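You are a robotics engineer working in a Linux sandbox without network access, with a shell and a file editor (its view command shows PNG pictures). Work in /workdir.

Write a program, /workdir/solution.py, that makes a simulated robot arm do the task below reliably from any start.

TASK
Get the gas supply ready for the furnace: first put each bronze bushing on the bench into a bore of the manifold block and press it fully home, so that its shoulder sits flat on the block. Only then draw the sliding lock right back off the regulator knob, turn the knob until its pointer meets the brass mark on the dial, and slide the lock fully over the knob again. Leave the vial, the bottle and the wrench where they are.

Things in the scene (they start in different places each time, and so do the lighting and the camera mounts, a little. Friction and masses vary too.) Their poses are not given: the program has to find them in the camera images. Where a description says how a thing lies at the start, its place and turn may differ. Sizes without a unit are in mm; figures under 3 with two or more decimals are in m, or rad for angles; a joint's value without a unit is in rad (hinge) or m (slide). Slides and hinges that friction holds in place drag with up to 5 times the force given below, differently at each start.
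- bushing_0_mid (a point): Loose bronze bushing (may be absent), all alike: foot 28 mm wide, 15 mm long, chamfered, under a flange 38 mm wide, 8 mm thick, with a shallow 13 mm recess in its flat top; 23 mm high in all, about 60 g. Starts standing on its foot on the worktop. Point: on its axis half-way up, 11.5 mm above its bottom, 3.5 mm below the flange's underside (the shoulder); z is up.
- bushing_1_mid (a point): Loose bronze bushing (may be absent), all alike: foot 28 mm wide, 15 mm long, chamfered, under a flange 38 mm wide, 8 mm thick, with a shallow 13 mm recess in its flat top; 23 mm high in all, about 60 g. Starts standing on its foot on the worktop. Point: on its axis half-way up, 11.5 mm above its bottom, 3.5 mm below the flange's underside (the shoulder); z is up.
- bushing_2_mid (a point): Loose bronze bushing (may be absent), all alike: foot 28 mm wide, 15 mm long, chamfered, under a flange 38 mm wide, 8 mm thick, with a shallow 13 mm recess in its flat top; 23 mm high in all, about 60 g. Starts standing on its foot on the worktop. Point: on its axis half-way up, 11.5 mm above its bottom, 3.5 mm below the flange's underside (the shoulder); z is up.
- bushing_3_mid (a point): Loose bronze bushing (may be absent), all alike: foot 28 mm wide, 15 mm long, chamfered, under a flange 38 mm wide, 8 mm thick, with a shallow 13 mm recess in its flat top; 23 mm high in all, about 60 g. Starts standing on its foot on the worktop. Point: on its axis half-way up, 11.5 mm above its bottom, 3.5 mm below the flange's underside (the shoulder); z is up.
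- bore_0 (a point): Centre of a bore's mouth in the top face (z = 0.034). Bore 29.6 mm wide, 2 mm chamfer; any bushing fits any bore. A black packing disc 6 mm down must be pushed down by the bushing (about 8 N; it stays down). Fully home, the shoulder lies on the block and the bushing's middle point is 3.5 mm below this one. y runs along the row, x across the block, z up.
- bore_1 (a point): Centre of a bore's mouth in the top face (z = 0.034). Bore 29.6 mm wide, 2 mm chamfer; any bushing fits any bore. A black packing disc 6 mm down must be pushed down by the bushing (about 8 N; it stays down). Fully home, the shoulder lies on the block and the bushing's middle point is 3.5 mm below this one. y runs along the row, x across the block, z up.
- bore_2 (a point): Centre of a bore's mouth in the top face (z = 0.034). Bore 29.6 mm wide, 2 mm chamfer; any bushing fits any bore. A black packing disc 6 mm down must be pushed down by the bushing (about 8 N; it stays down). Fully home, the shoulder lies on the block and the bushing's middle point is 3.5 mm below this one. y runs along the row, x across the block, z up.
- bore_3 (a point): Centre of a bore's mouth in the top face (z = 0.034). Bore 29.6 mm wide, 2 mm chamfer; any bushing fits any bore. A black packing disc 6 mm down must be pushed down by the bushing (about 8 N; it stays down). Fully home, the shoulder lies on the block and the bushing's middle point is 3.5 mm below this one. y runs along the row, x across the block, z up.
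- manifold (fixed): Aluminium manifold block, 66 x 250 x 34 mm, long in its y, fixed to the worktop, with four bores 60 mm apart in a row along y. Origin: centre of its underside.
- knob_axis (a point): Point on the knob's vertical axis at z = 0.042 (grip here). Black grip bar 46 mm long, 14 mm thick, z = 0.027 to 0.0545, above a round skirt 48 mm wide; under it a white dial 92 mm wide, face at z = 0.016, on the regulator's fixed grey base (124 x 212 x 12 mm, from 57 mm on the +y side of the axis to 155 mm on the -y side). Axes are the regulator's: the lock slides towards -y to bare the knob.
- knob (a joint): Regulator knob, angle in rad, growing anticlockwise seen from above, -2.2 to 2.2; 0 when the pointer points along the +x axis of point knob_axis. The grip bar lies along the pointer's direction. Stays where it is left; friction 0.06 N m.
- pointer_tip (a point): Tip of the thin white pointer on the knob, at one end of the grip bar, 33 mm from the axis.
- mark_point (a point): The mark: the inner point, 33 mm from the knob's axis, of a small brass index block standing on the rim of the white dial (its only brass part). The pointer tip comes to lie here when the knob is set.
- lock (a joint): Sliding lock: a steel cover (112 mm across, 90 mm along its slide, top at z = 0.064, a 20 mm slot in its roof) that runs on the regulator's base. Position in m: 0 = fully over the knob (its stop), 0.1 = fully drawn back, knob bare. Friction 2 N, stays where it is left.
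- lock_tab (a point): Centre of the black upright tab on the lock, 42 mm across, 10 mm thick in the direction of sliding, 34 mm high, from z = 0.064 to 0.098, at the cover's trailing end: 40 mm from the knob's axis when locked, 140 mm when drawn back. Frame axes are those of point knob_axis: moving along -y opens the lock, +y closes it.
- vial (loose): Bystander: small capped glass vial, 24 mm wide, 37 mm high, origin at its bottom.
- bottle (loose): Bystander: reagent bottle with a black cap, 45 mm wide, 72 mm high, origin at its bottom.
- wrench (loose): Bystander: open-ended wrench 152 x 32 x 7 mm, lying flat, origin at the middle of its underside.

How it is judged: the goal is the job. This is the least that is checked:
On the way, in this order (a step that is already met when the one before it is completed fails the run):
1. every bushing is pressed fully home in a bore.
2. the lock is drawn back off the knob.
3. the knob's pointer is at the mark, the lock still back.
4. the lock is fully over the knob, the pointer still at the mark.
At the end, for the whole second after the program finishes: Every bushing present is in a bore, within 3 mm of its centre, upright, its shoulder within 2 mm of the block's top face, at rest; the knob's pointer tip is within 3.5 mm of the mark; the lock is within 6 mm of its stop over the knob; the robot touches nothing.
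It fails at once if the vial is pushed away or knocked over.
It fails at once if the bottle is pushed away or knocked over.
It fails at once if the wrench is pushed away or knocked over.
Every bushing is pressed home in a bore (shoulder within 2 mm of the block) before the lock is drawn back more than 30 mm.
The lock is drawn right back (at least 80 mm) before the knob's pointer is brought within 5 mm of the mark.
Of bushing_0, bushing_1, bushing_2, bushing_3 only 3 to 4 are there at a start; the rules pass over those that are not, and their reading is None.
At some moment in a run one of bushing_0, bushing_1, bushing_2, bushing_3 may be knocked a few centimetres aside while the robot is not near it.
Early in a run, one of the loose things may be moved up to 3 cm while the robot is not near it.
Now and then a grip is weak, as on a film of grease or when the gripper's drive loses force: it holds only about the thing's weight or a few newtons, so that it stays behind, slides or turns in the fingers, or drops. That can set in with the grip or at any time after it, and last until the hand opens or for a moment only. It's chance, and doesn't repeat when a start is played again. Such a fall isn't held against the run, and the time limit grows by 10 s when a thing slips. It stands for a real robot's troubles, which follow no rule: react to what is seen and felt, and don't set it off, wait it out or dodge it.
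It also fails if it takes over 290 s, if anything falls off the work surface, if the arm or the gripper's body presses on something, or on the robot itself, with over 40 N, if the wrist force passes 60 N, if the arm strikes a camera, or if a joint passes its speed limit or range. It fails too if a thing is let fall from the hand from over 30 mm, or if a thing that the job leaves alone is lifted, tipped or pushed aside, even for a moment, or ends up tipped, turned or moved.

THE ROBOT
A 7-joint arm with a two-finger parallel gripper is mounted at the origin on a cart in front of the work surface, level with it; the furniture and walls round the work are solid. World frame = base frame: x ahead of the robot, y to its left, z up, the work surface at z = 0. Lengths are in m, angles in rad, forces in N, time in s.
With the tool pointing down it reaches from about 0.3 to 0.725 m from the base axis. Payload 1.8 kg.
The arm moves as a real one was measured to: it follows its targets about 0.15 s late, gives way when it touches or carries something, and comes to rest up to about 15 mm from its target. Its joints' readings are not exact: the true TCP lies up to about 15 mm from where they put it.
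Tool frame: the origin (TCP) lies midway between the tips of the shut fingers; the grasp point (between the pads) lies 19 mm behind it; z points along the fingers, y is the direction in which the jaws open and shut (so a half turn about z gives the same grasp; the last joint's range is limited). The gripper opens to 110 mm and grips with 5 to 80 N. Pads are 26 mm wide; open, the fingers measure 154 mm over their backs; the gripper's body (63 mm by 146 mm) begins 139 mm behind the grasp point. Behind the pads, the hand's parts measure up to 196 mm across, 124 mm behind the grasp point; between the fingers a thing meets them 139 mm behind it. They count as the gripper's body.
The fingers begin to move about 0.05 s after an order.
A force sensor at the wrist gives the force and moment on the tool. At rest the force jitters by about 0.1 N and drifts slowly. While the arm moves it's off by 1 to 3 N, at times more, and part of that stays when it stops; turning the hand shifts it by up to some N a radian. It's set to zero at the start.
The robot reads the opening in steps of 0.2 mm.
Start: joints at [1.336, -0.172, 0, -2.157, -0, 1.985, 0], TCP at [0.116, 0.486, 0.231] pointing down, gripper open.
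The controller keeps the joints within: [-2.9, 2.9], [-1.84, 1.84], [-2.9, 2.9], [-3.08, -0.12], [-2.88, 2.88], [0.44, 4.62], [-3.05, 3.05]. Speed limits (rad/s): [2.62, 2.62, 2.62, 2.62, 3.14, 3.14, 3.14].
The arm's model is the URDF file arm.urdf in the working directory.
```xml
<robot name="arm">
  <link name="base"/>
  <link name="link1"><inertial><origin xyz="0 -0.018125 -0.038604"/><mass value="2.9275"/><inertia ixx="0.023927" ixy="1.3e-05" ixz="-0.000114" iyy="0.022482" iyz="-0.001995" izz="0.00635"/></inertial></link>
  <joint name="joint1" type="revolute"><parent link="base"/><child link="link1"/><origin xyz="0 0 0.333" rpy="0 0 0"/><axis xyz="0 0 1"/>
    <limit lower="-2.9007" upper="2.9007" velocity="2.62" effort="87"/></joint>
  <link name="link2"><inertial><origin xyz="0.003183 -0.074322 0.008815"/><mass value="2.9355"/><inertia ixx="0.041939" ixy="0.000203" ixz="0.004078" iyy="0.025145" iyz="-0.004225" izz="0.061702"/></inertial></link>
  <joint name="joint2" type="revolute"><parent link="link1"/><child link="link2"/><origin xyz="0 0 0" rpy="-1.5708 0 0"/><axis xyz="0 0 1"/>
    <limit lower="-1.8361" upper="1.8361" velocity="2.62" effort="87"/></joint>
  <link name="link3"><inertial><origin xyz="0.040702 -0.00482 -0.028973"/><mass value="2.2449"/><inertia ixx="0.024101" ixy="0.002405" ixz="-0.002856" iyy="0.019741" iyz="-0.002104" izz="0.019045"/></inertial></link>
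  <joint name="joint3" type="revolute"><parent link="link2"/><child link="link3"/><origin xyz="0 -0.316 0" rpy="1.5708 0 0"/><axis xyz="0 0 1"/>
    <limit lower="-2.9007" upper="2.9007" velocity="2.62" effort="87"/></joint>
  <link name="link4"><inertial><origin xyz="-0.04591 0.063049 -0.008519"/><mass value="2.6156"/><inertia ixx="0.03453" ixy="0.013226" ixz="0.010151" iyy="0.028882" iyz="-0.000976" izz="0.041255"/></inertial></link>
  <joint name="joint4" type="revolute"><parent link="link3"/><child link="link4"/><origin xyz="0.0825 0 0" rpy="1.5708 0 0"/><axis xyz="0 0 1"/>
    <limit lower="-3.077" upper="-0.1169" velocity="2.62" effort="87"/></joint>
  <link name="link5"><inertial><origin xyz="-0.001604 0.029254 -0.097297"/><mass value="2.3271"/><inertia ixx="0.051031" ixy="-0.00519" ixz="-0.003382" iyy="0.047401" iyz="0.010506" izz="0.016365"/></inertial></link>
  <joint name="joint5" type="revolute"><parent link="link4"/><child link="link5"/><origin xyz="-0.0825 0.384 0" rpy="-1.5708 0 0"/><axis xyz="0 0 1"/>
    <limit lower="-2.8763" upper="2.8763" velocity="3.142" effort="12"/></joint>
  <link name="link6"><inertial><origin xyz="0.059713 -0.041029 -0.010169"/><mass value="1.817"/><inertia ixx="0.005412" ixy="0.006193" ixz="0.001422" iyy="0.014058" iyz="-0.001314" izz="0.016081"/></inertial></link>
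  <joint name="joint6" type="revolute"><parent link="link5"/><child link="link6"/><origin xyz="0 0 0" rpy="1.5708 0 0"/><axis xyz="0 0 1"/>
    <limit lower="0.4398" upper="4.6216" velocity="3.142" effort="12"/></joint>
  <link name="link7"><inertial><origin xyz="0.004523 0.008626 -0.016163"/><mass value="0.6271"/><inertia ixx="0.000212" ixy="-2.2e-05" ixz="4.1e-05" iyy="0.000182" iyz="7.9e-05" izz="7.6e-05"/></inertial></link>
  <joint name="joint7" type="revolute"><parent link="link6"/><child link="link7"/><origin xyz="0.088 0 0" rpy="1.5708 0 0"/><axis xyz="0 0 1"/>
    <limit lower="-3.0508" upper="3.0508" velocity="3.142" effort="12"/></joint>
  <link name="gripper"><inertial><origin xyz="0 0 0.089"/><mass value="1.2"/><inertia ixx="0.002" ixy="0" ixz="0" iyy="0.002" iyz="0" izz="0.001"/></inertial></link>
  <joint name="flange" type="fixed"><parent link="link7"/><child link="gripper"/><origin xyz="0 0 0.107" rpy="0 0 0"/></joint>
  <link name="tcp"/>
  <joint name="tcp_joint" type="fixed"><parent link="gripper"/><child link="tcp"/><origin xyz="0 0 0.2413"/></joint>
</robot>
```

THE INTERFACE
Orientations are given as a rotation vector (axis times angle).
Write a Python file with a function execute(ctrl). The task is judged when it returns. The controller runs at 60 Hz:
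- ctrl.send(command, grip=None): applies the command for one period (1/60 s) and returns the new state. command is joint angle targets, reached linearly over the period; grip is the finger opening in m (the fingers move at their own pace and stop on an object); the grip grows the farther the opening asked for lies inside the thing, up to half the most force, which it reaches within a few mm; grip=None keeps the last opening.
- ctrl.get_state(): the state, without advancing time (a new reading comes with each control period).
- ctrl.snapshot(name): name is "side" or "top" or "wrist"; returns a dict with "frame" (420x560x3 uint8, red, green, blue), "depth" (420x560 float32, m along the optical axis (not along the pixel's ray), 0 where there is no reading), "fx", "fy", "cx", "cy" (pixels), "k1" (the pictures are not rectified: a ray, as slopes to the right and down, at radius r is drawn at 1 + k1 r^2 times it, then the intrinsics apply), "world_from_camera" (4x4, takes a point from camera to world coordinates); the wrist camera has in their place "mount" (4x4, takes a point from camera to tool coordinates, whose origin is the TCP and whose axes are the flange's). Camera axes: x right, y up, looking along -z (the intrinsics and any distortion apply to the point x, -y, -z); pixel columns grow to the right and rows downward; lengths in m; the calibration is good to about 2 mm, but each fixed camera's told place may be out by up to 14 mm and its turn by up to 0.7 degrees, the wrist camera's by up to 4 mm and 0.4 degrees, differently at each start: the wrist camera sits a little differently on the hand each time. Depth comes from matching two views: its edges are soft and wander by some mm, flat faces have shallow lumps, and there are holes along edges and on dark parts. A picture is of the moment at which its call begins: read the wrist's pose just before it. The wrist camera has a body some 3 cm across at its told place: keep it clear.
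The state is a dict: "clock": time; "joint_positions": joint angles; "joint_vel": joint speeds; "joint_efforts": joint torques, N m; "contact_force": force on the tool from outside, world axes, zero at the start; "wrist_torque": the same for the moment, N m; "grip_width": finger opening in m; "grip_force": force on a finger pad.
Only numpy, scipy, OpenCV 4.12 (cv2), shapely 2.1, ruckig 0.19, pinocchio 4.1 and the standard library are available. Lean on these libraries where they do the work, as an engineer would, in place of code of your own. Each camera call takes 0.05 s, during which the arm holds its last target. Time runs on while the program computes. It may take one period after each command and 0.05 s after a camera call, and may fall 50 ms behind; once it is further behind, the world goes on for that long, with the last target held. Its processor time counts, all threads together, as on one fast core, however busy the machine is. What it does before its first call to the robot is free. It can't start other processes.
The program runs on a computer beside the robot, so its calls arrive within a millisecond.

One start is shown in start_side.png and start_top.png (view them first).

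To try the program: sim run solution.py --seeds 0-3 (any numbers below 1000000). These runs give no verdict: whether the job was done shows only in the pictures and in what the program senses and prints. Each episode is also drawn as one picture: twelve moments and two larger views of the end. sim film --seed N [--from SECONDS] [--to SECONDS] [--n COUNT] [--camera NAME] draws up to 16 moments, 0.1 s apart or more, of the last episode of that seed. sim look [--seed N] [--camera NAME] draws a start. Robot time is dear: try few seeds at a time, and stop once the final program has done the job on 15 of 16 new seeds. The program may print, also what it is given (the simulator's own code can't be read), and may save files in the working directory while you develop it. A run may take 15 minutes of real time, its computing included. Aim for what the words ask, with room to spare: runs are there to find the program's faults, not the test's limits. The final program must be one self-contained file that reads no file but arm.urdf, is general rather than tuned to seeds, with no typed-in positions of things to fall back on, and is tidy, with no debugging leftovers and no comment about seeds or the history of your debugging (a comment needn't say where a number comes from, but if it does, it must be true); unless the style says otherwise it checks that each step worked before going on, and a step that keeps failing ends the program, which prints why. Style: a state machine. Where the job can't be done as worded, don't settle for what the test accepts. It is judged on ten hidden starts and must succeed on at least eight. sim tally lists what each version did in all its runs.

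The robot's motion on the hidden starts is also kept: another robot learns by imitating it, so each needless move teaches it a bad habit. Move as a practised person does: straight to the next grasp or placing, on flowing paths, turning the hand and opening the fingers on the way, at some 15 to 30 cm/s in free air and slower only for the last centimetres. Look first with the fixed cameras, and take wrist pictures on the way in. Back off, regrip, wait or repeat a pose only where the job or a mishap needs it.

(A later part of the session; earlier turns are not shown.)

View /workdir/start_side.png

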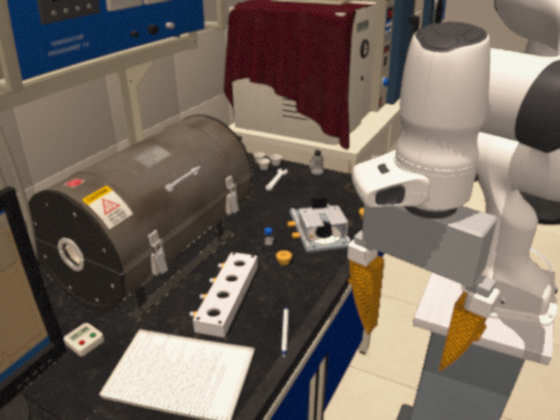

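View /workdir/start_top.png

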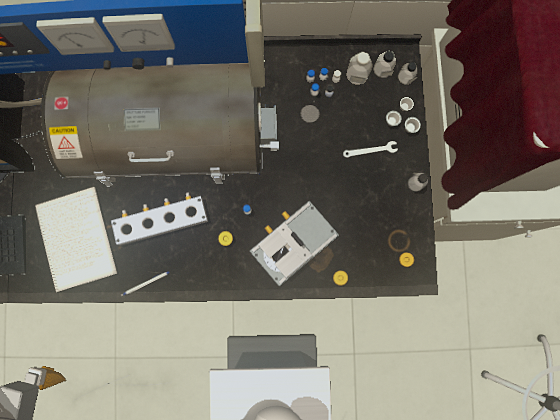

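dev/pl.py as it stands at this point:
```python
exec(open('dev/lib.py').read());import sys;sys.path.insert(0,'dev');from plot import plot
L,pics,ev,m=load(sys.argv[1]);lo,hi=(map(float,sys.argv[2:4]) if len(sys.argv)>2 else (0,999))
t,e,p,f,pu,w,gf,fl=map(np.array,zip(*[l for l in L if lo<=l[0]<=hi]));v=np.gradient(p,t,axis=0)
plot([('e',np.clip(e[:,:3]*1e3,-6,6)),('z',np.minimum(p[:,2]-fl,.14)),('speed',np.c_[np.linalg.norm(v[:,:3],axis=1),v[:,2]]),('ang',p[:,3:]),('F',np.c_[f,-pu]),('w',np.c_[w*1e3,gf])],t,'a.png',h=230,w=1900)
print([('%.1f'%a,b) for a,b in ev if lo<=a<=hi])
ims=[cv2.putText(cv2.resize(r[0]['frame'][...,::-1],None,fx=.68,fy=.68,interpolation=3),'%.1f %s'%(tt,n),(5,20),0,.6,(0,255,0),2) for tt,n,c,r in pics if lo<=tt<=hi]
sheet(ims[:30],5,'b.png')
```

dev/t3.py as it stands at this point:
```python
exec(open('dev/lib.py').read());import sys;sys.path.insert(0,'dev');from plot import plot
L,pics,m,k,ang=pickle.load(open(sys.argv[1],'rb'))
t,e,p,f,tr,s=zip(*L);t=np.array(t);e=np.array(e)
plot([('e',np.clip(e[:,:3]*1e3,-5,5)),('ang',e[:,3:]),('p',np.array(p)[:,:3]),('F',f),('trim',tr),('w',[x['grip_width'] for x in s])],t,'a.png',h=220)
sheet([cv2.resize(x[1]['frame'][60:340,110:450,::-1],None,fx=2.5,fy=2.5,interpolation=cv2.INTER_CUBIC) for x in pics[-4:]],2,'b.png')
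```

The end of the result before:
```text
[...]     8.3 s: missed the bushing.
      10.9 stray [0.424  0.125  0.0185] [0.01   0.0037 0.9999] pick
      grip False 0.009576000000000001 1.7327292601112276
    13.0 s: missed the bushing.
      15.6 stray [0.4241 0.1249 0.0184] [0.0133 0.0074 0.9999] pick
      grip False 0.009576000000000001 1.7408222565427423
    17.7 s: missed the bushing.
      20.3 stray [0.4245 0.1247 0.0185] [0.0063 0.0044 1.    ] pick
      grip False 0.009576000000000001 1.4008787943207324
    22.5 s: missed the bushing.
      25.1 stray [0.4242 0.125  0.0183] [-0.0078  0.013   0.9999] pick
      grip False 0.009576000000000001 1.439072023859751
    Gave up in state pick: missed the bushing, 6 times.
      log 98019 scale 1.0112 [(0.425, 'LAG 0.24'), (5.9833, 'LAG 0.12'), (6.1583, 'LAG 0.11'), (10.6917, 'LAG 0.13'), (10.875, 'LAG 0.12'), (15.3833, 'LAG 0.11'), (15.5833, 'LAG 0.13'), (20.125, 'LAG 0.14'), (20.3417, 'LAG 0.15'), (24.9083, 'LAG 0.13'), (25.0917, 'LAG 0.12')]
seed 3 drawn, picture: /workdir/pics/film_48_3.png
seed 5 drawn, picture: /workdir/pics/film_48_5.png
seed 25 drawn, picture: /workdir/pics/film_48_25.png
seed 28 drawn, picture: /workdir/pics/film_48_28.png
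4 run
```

```bash
cd /workdir; python3 dev/pl.py 98019 2 9; cat > dev/ex4_body.py <<'E'
def execute(ctrl):
    np.set_printoptions(precision=1,suppress=True)
    j=Job(ctrl);a=j.arm;j.survey();xy=max((b.xy for b in j.loose),key=lambda p:p[1])
    a.opening=.058;s=a.aim(make_pose(xy,.07,0),FAST);a.run(s.end-1.)
    while not j.registered and a.now<s.end:j.register(j.look());a.run(a.now+.2)
    a.run(s.end);print(j.depth_scale)
    def see():
        v=j.look();return v,nearest(find_bushings(v),xy,.05,lambda b:b.xy)
    for lean,dx,z in[(0,0,8),(0,0,11),(0,0,13),(0,0,14.5),(0,0,16),(0,0,17),(0,0,18),(0,0,19.5),(.26,0,19),(.26,6,19),(.26,10,19),(.26,10,21),(.26,0,16)]:
        v,b=see();xy=b.xy;a.run(a.aim(make_pose(xy+[dx*1e-3,0],z*1e-3+j.floor,0,lean),LOWERING).end+.1)
        a.opening=.026;a.run(a.now+.35);v,b=see()
        print(lean,dx,z,'tcp %.1f width %.1f force %.1f'%(v.tool[2,3]*1e3,a.width*1e3,a.state['grip_force']),a.force,b and (np.r_[b.xy,b.top]-v.tool[:3,3])*1e3)
        a.opening=.058;a.run(a.now+.15)
E
cat solution.py dev/ex4_body.py > dev/ex4.py; sim run dev/ex4.py --seeds 0-0
```

View /workdir/a.png

```text
[('3.6', 'search'), ('4.8', 'inspect'), ('6.0', 'LAG 0.12'), ('6.2', 'LAG 0.11'), ('6.2', 'pick'), ('8.3', 'search')]
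seed 0: ran (20.87 s, 0.19 s of it while the program computed)
  peaks (forces smoothed over 0.04 s; joint_speed as a share of its limit): {'wrist_N': 7.9, 'joint_speed': 0.23}
  printed:
    0.9892317447331261
    0 0 8 tcp 8.1 width 33.7 force 40.0 [ 0.9 -1.2  0.4] [ 0.6 -0.5 14.6]
    0 0 11 tcp 9.8 width 33.7 force 40.0 [ 1.  -1.1 -0.7] [ 0.9 -0.5 12.7]
    0 0 13 tcp 14.3 width 33.7 force 40.0 [ 0.8 -0.9  0.2] [-0.7 -0.6  8.2]
    0 0 14.5 tcp 13.5 width 35.9 force 3.1 [ 1.1 -0.9 -0.2] [ 0.9 -0.6  9.1]
    0 0 16 tcp 16.7 width 29.6 force 40.0 [ 1.  -1.2  0.2] [-0.9 -0.8  5.8]
    0 0 17 tcp 16.6 width 29.8 force 40.0 [ 1.  -1.1  0.5] [ 0.8 -0.6  6.1]
    0 0 18 tcp 17.9 width 28.7 force 40.0 [ 0.9 -1.3  0.3] [-0.1 -0.6  4.7]
    0 0 19.5 tcp 23.5 width 26.2 force 3.0 [ 0.1 -1.6  3. ] None
    0.26 0 19 tcp 18.5 width 28.4 force 40.0 [ 0.8 -1.1  0.2] [-0.9 -0.7  3.8]
    0.26 6 19 tcp 18.7 width 28.7 force 40.0 [ 1.  -1.1  0.3] [-5.7 -0.8  3.7]
    0.26 10 19 tcp 19.6 width 26.8 force 37.8 [ 1.1 -1.1  0.7] None
    0.26 10 21 tcp 19.8 width 26.8 force 39.4 [ 0.9 -1.  -0.3] None
    0.26 0 16 tcp 17.3 width 29.1 force 40.0 [ 0.8 -1.   1.2] [-0.2 -0.8  5.2]
seed 0 drawn, picture: /workdir/pics/film_49_0.png
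1 run
```

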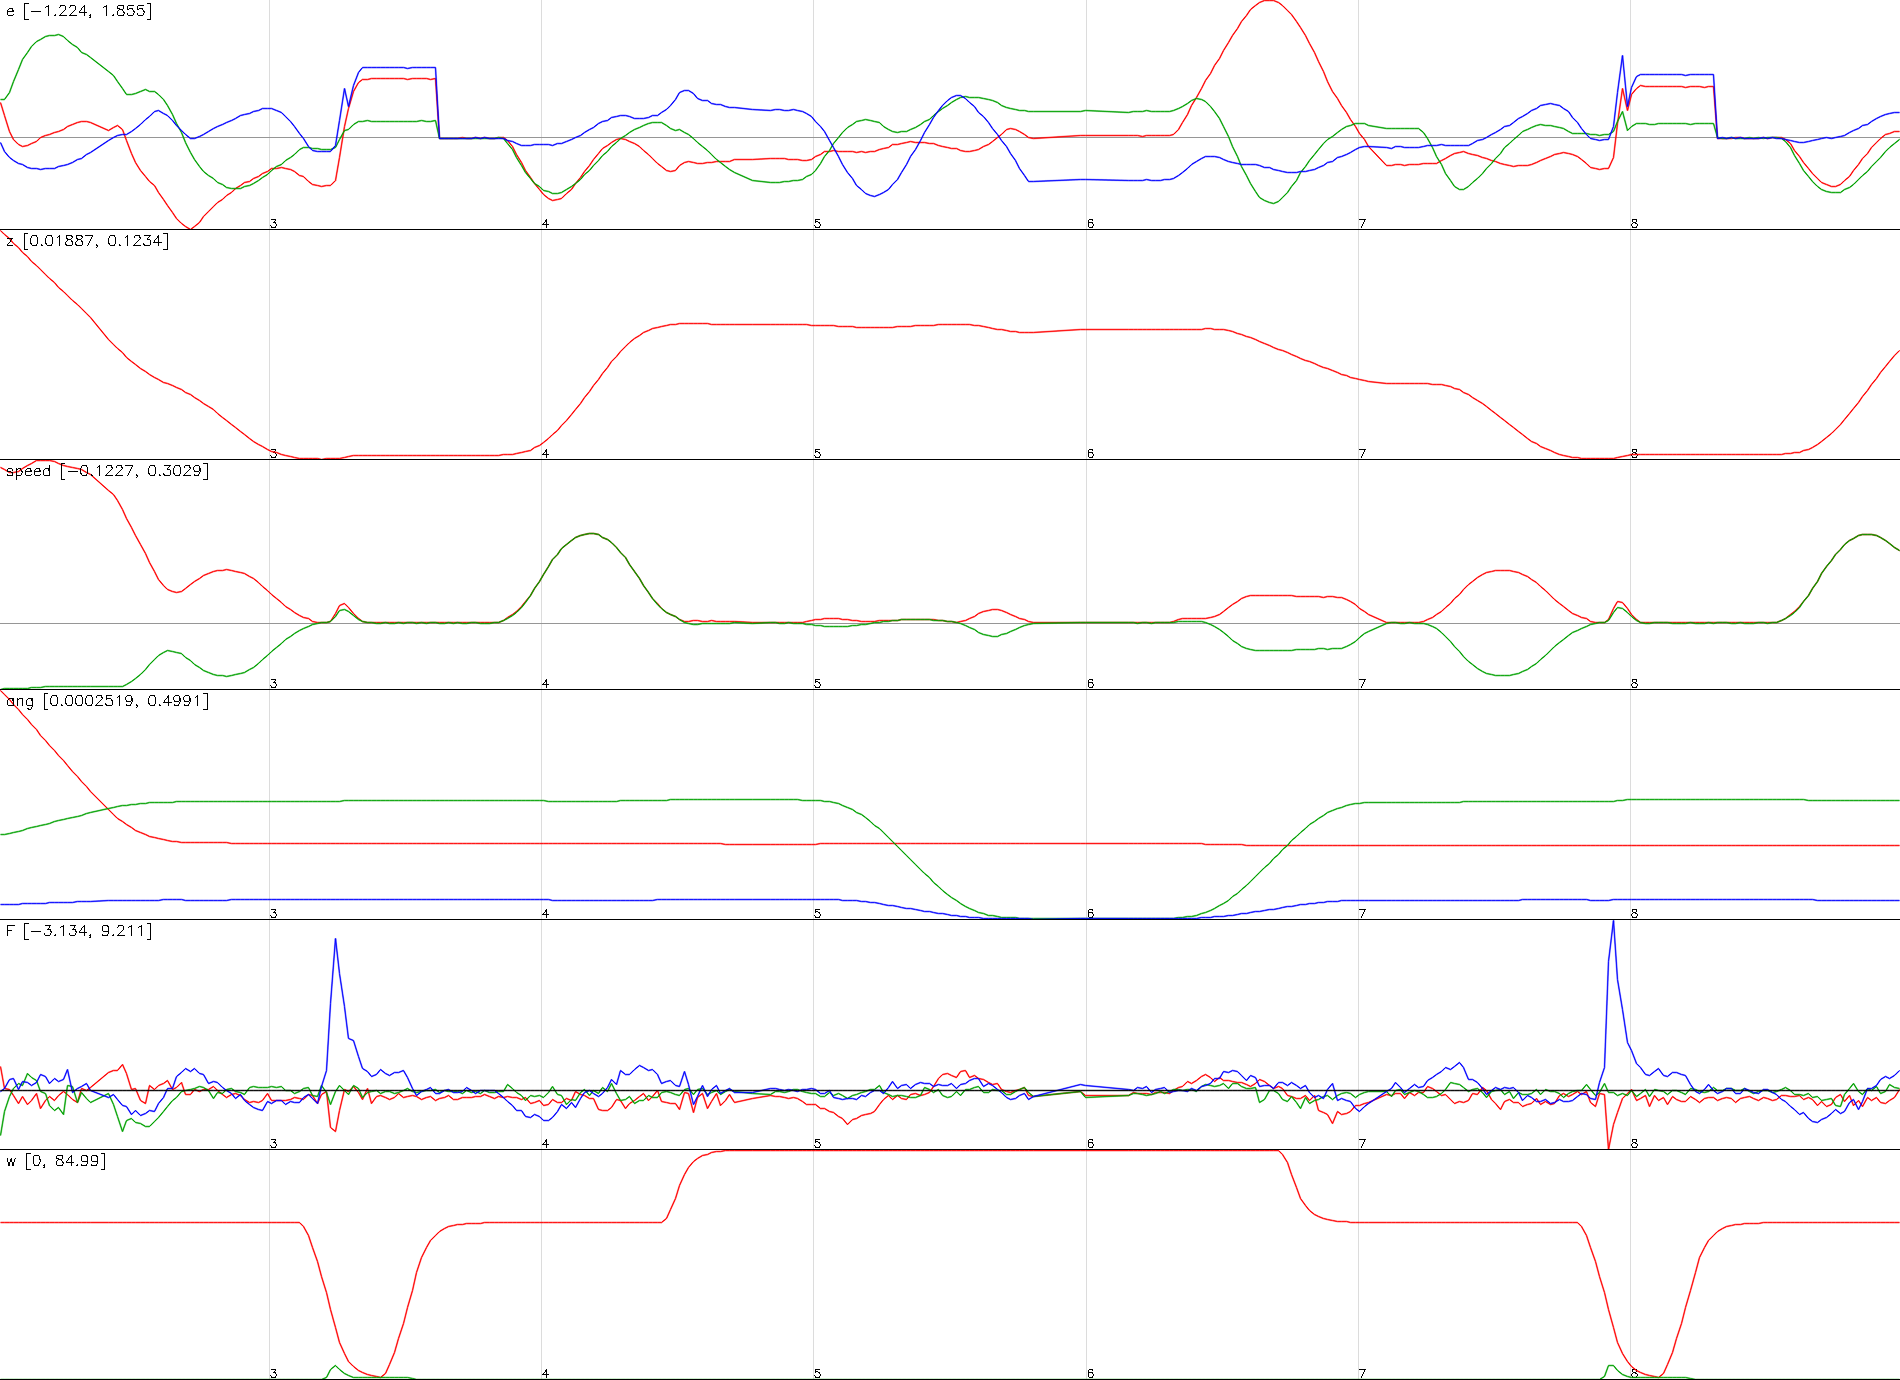

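```bash
cd /workdir; cat > dev/ex4_body.py <<'E'
import pickle
def execute(ctrl):
    np.set_printoptions(precision=1,suppress=True)
    j=Job(ctrl);a=j.arm;j.survey();xy=max((b.xy for b in j.loose),key=lambda p:p[1]);P=[]
    a.opening=.058;s=a.aim(make_pose(xy,.07,0),FAST);a.run(s.end)
    def see():
        v=j.look();P.append(v.rgb);return v,nearest(find_bushings(v),xy,.05,lambda b:b.xy)
    v,b=see();xy=b.xy
    a.run(a.aim(make_pose(xy,j.floor+.005,0),LOWERING).end+.1);v,b=see();f0=a.force[2]
    a.run(a.add(-UP*.015,(.008,.3,4)).end,lambda:a.force[2]-f0>2);z0=a.pose()[2];a.halt();print('touch, by camera %.1f'%((z0-j.floor)*1e3))
    for lean,dx,z in[(0,0,6),(0,0,11),(0,0,13),(0,0,15),(0,0,16),(0,0,17),(0,0,18),(0,0,19),(.26,0,16),(.26,0,17.5),(.26,0,19),(.26,0,20),(.26,5,19),(.26,-5,17.5)]:
        a.run(a.aim(make_pose(xy+[dx*1e-3,0],z0+z*1e-3+.008,0,lean),BRISK).end-.1);v,b=see();xy=b.xy
        a.run(a.aim(make_pose(xy+[dx*1e-3,0],z0+z*1e-3,0,lean),LOWERING).end+.05);z1=a.pose()[2]
        a.opening=0;a.trimming=False;a.run(a.now+.3);v,b=see()
        print(lean,dx,z,'before %.1f after %.1f cam %.1f width %.1f force %.1f'%((z1-z0)*1e3,(a.pose()[2]-z0)*1e3,v.tool[2,3]*1e3,a.width*1e3,a.state['grip_force']),a.force,b and (np.r_[b.xy,b.top]-v.tool[:3,3])*1e3)
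        a.opening=.058;a.run(a.now+.15);a.halt();a.trimming=True
    pickle.dump(P[3::2],open('data/ex4.pkl','wb'))
E
cat solution.py dev/ex4_body.py > dev/ex4.py; sim run dev/ex4.py --seeds 0-0; python3 -c "
exec(open('dev/lib.py').read())
sheet([cv2.resize(x[200:300,250:380,::-1],None,fx=2.8,fy=2.8,interpolation=2) for x in pickle.load(open('data/ex4.pkl','rb'))],5)
for k in('51250','72710','72207'):
    L,pics,ev,m=load(k);print(k,[[round(l[5]*1e3,1) for l in L if l[0]>t][0] for t,n in ev if n=='insert'])
"
```

View /workdir/a.png

```text
seed 0: stopped at 24.77 s: the program stopped with an error, or used up its computing time (24.77 s, 0.21 s of it while the program computed)
  peaks (forces smoothed over 0.04 s; joint_speed as a share of its limit): {'wrist_N': 10.12, 'joint_speed': 0.23}
  printed:
    Traceback (most recent call last):
      File "/workdir/dev/ex4.py", line 1558, in execute
        a.run(a.aim(make_pose(xy+[dx*1e-3,0],z0+z*1e-3+.008,0,lean),BRISK).end-.1);v,b=see();xy=b.xy
                                                                                                ^^^^
    AttributeError: 'NoneType' object has no attribute 'xy'
    touch, by camera -0.2
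    0 0 6 before 6.6 after 6.6 cam 6.4 width 33.7 force 40.0 [ 0.9 -1.1  0.4] [ 0.1 -0.5 15.9]
    0 0 11 before 11.4 after 11.4 cam 11.3 width 33.7 force 40.0 [ 0.9 -1.1  0.5] [-0.1 -0.4 11.1]
    0 0 13 before 13.6 after 13.6 cam 13.4 width 33.7 force 40.0 [ 1.  -1.3  0.2] [-0.1 -0.5  9. ]
    0 0 15 before 15.6 after 15.6 cam 15.4 width 33.7 force 40.0 [ 0.8 -1.3  0.2] [-0.2 -0.4  7. ]
    0 0 16 before 16.6 after 16.6 cam 16.4 width 33.3 force 40.0 [ 1.1 -1.1  0.1] [-0.3 -0.5  5.9]
    0 0 17 before 17.7 after 17.7 cam 17.4 width 31.8 force 12.4 [ 0.9 -1.  -0.2] [-0.3 -0.5  4.9]
    0 0 18 before 18.6 after 22.8 cam 22.8 width 0.5 force 1.2 [ 1.4 -0.9  2.2] None
    0 0 19 before 19.4 after 22.8 cam 22.6 width 0.5 force 1.1 [ 1.5 -1.   1.8] None
    0.26 0 16 before 16.1 after 16.1 cam 15.2 width 29.2 force 40.0 [ 0.7 -0.8  0.8] [ 0.9 -0.6  7.3]
    0.26 0 17.5 before 17.7 after 17.7 cam 16.8 width 28.4 force 40.0 [ 0.8 -1.   0.5] [ 0.1 -0.5  5.4]
    0.26 0 19 before 19.2 after 19.2 cam 18.2 width 26.7 force 40.0 [ 0.8 -1.1  0.3] [ 0.2 -0.7  4.1]
    0.26 0 20 before 20.2 after 23.3 cam 20.5 width 4.3 force 7.5 [ 1.9 -0.5  3.9] None
seed 0 drawn, picture: /workdir/pics/film_50_0.png
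1 run
Traceback (most recent call last):
  File "<string>", line 3, in <module>
    sheet([cv2.resize(x[200:300,250:380,::-1],None,fx=2.8,fy=2.8,interpolation=2) for x in pickle.load(open('data/ex4.pkl','rb'))],5)
                                                                                                       ~~~~^^^^^^^^^^^^^^^^^^^^^
FileNotFoundError: [Errno 2] No such file or directory: 'data/ex4.pkl'
```

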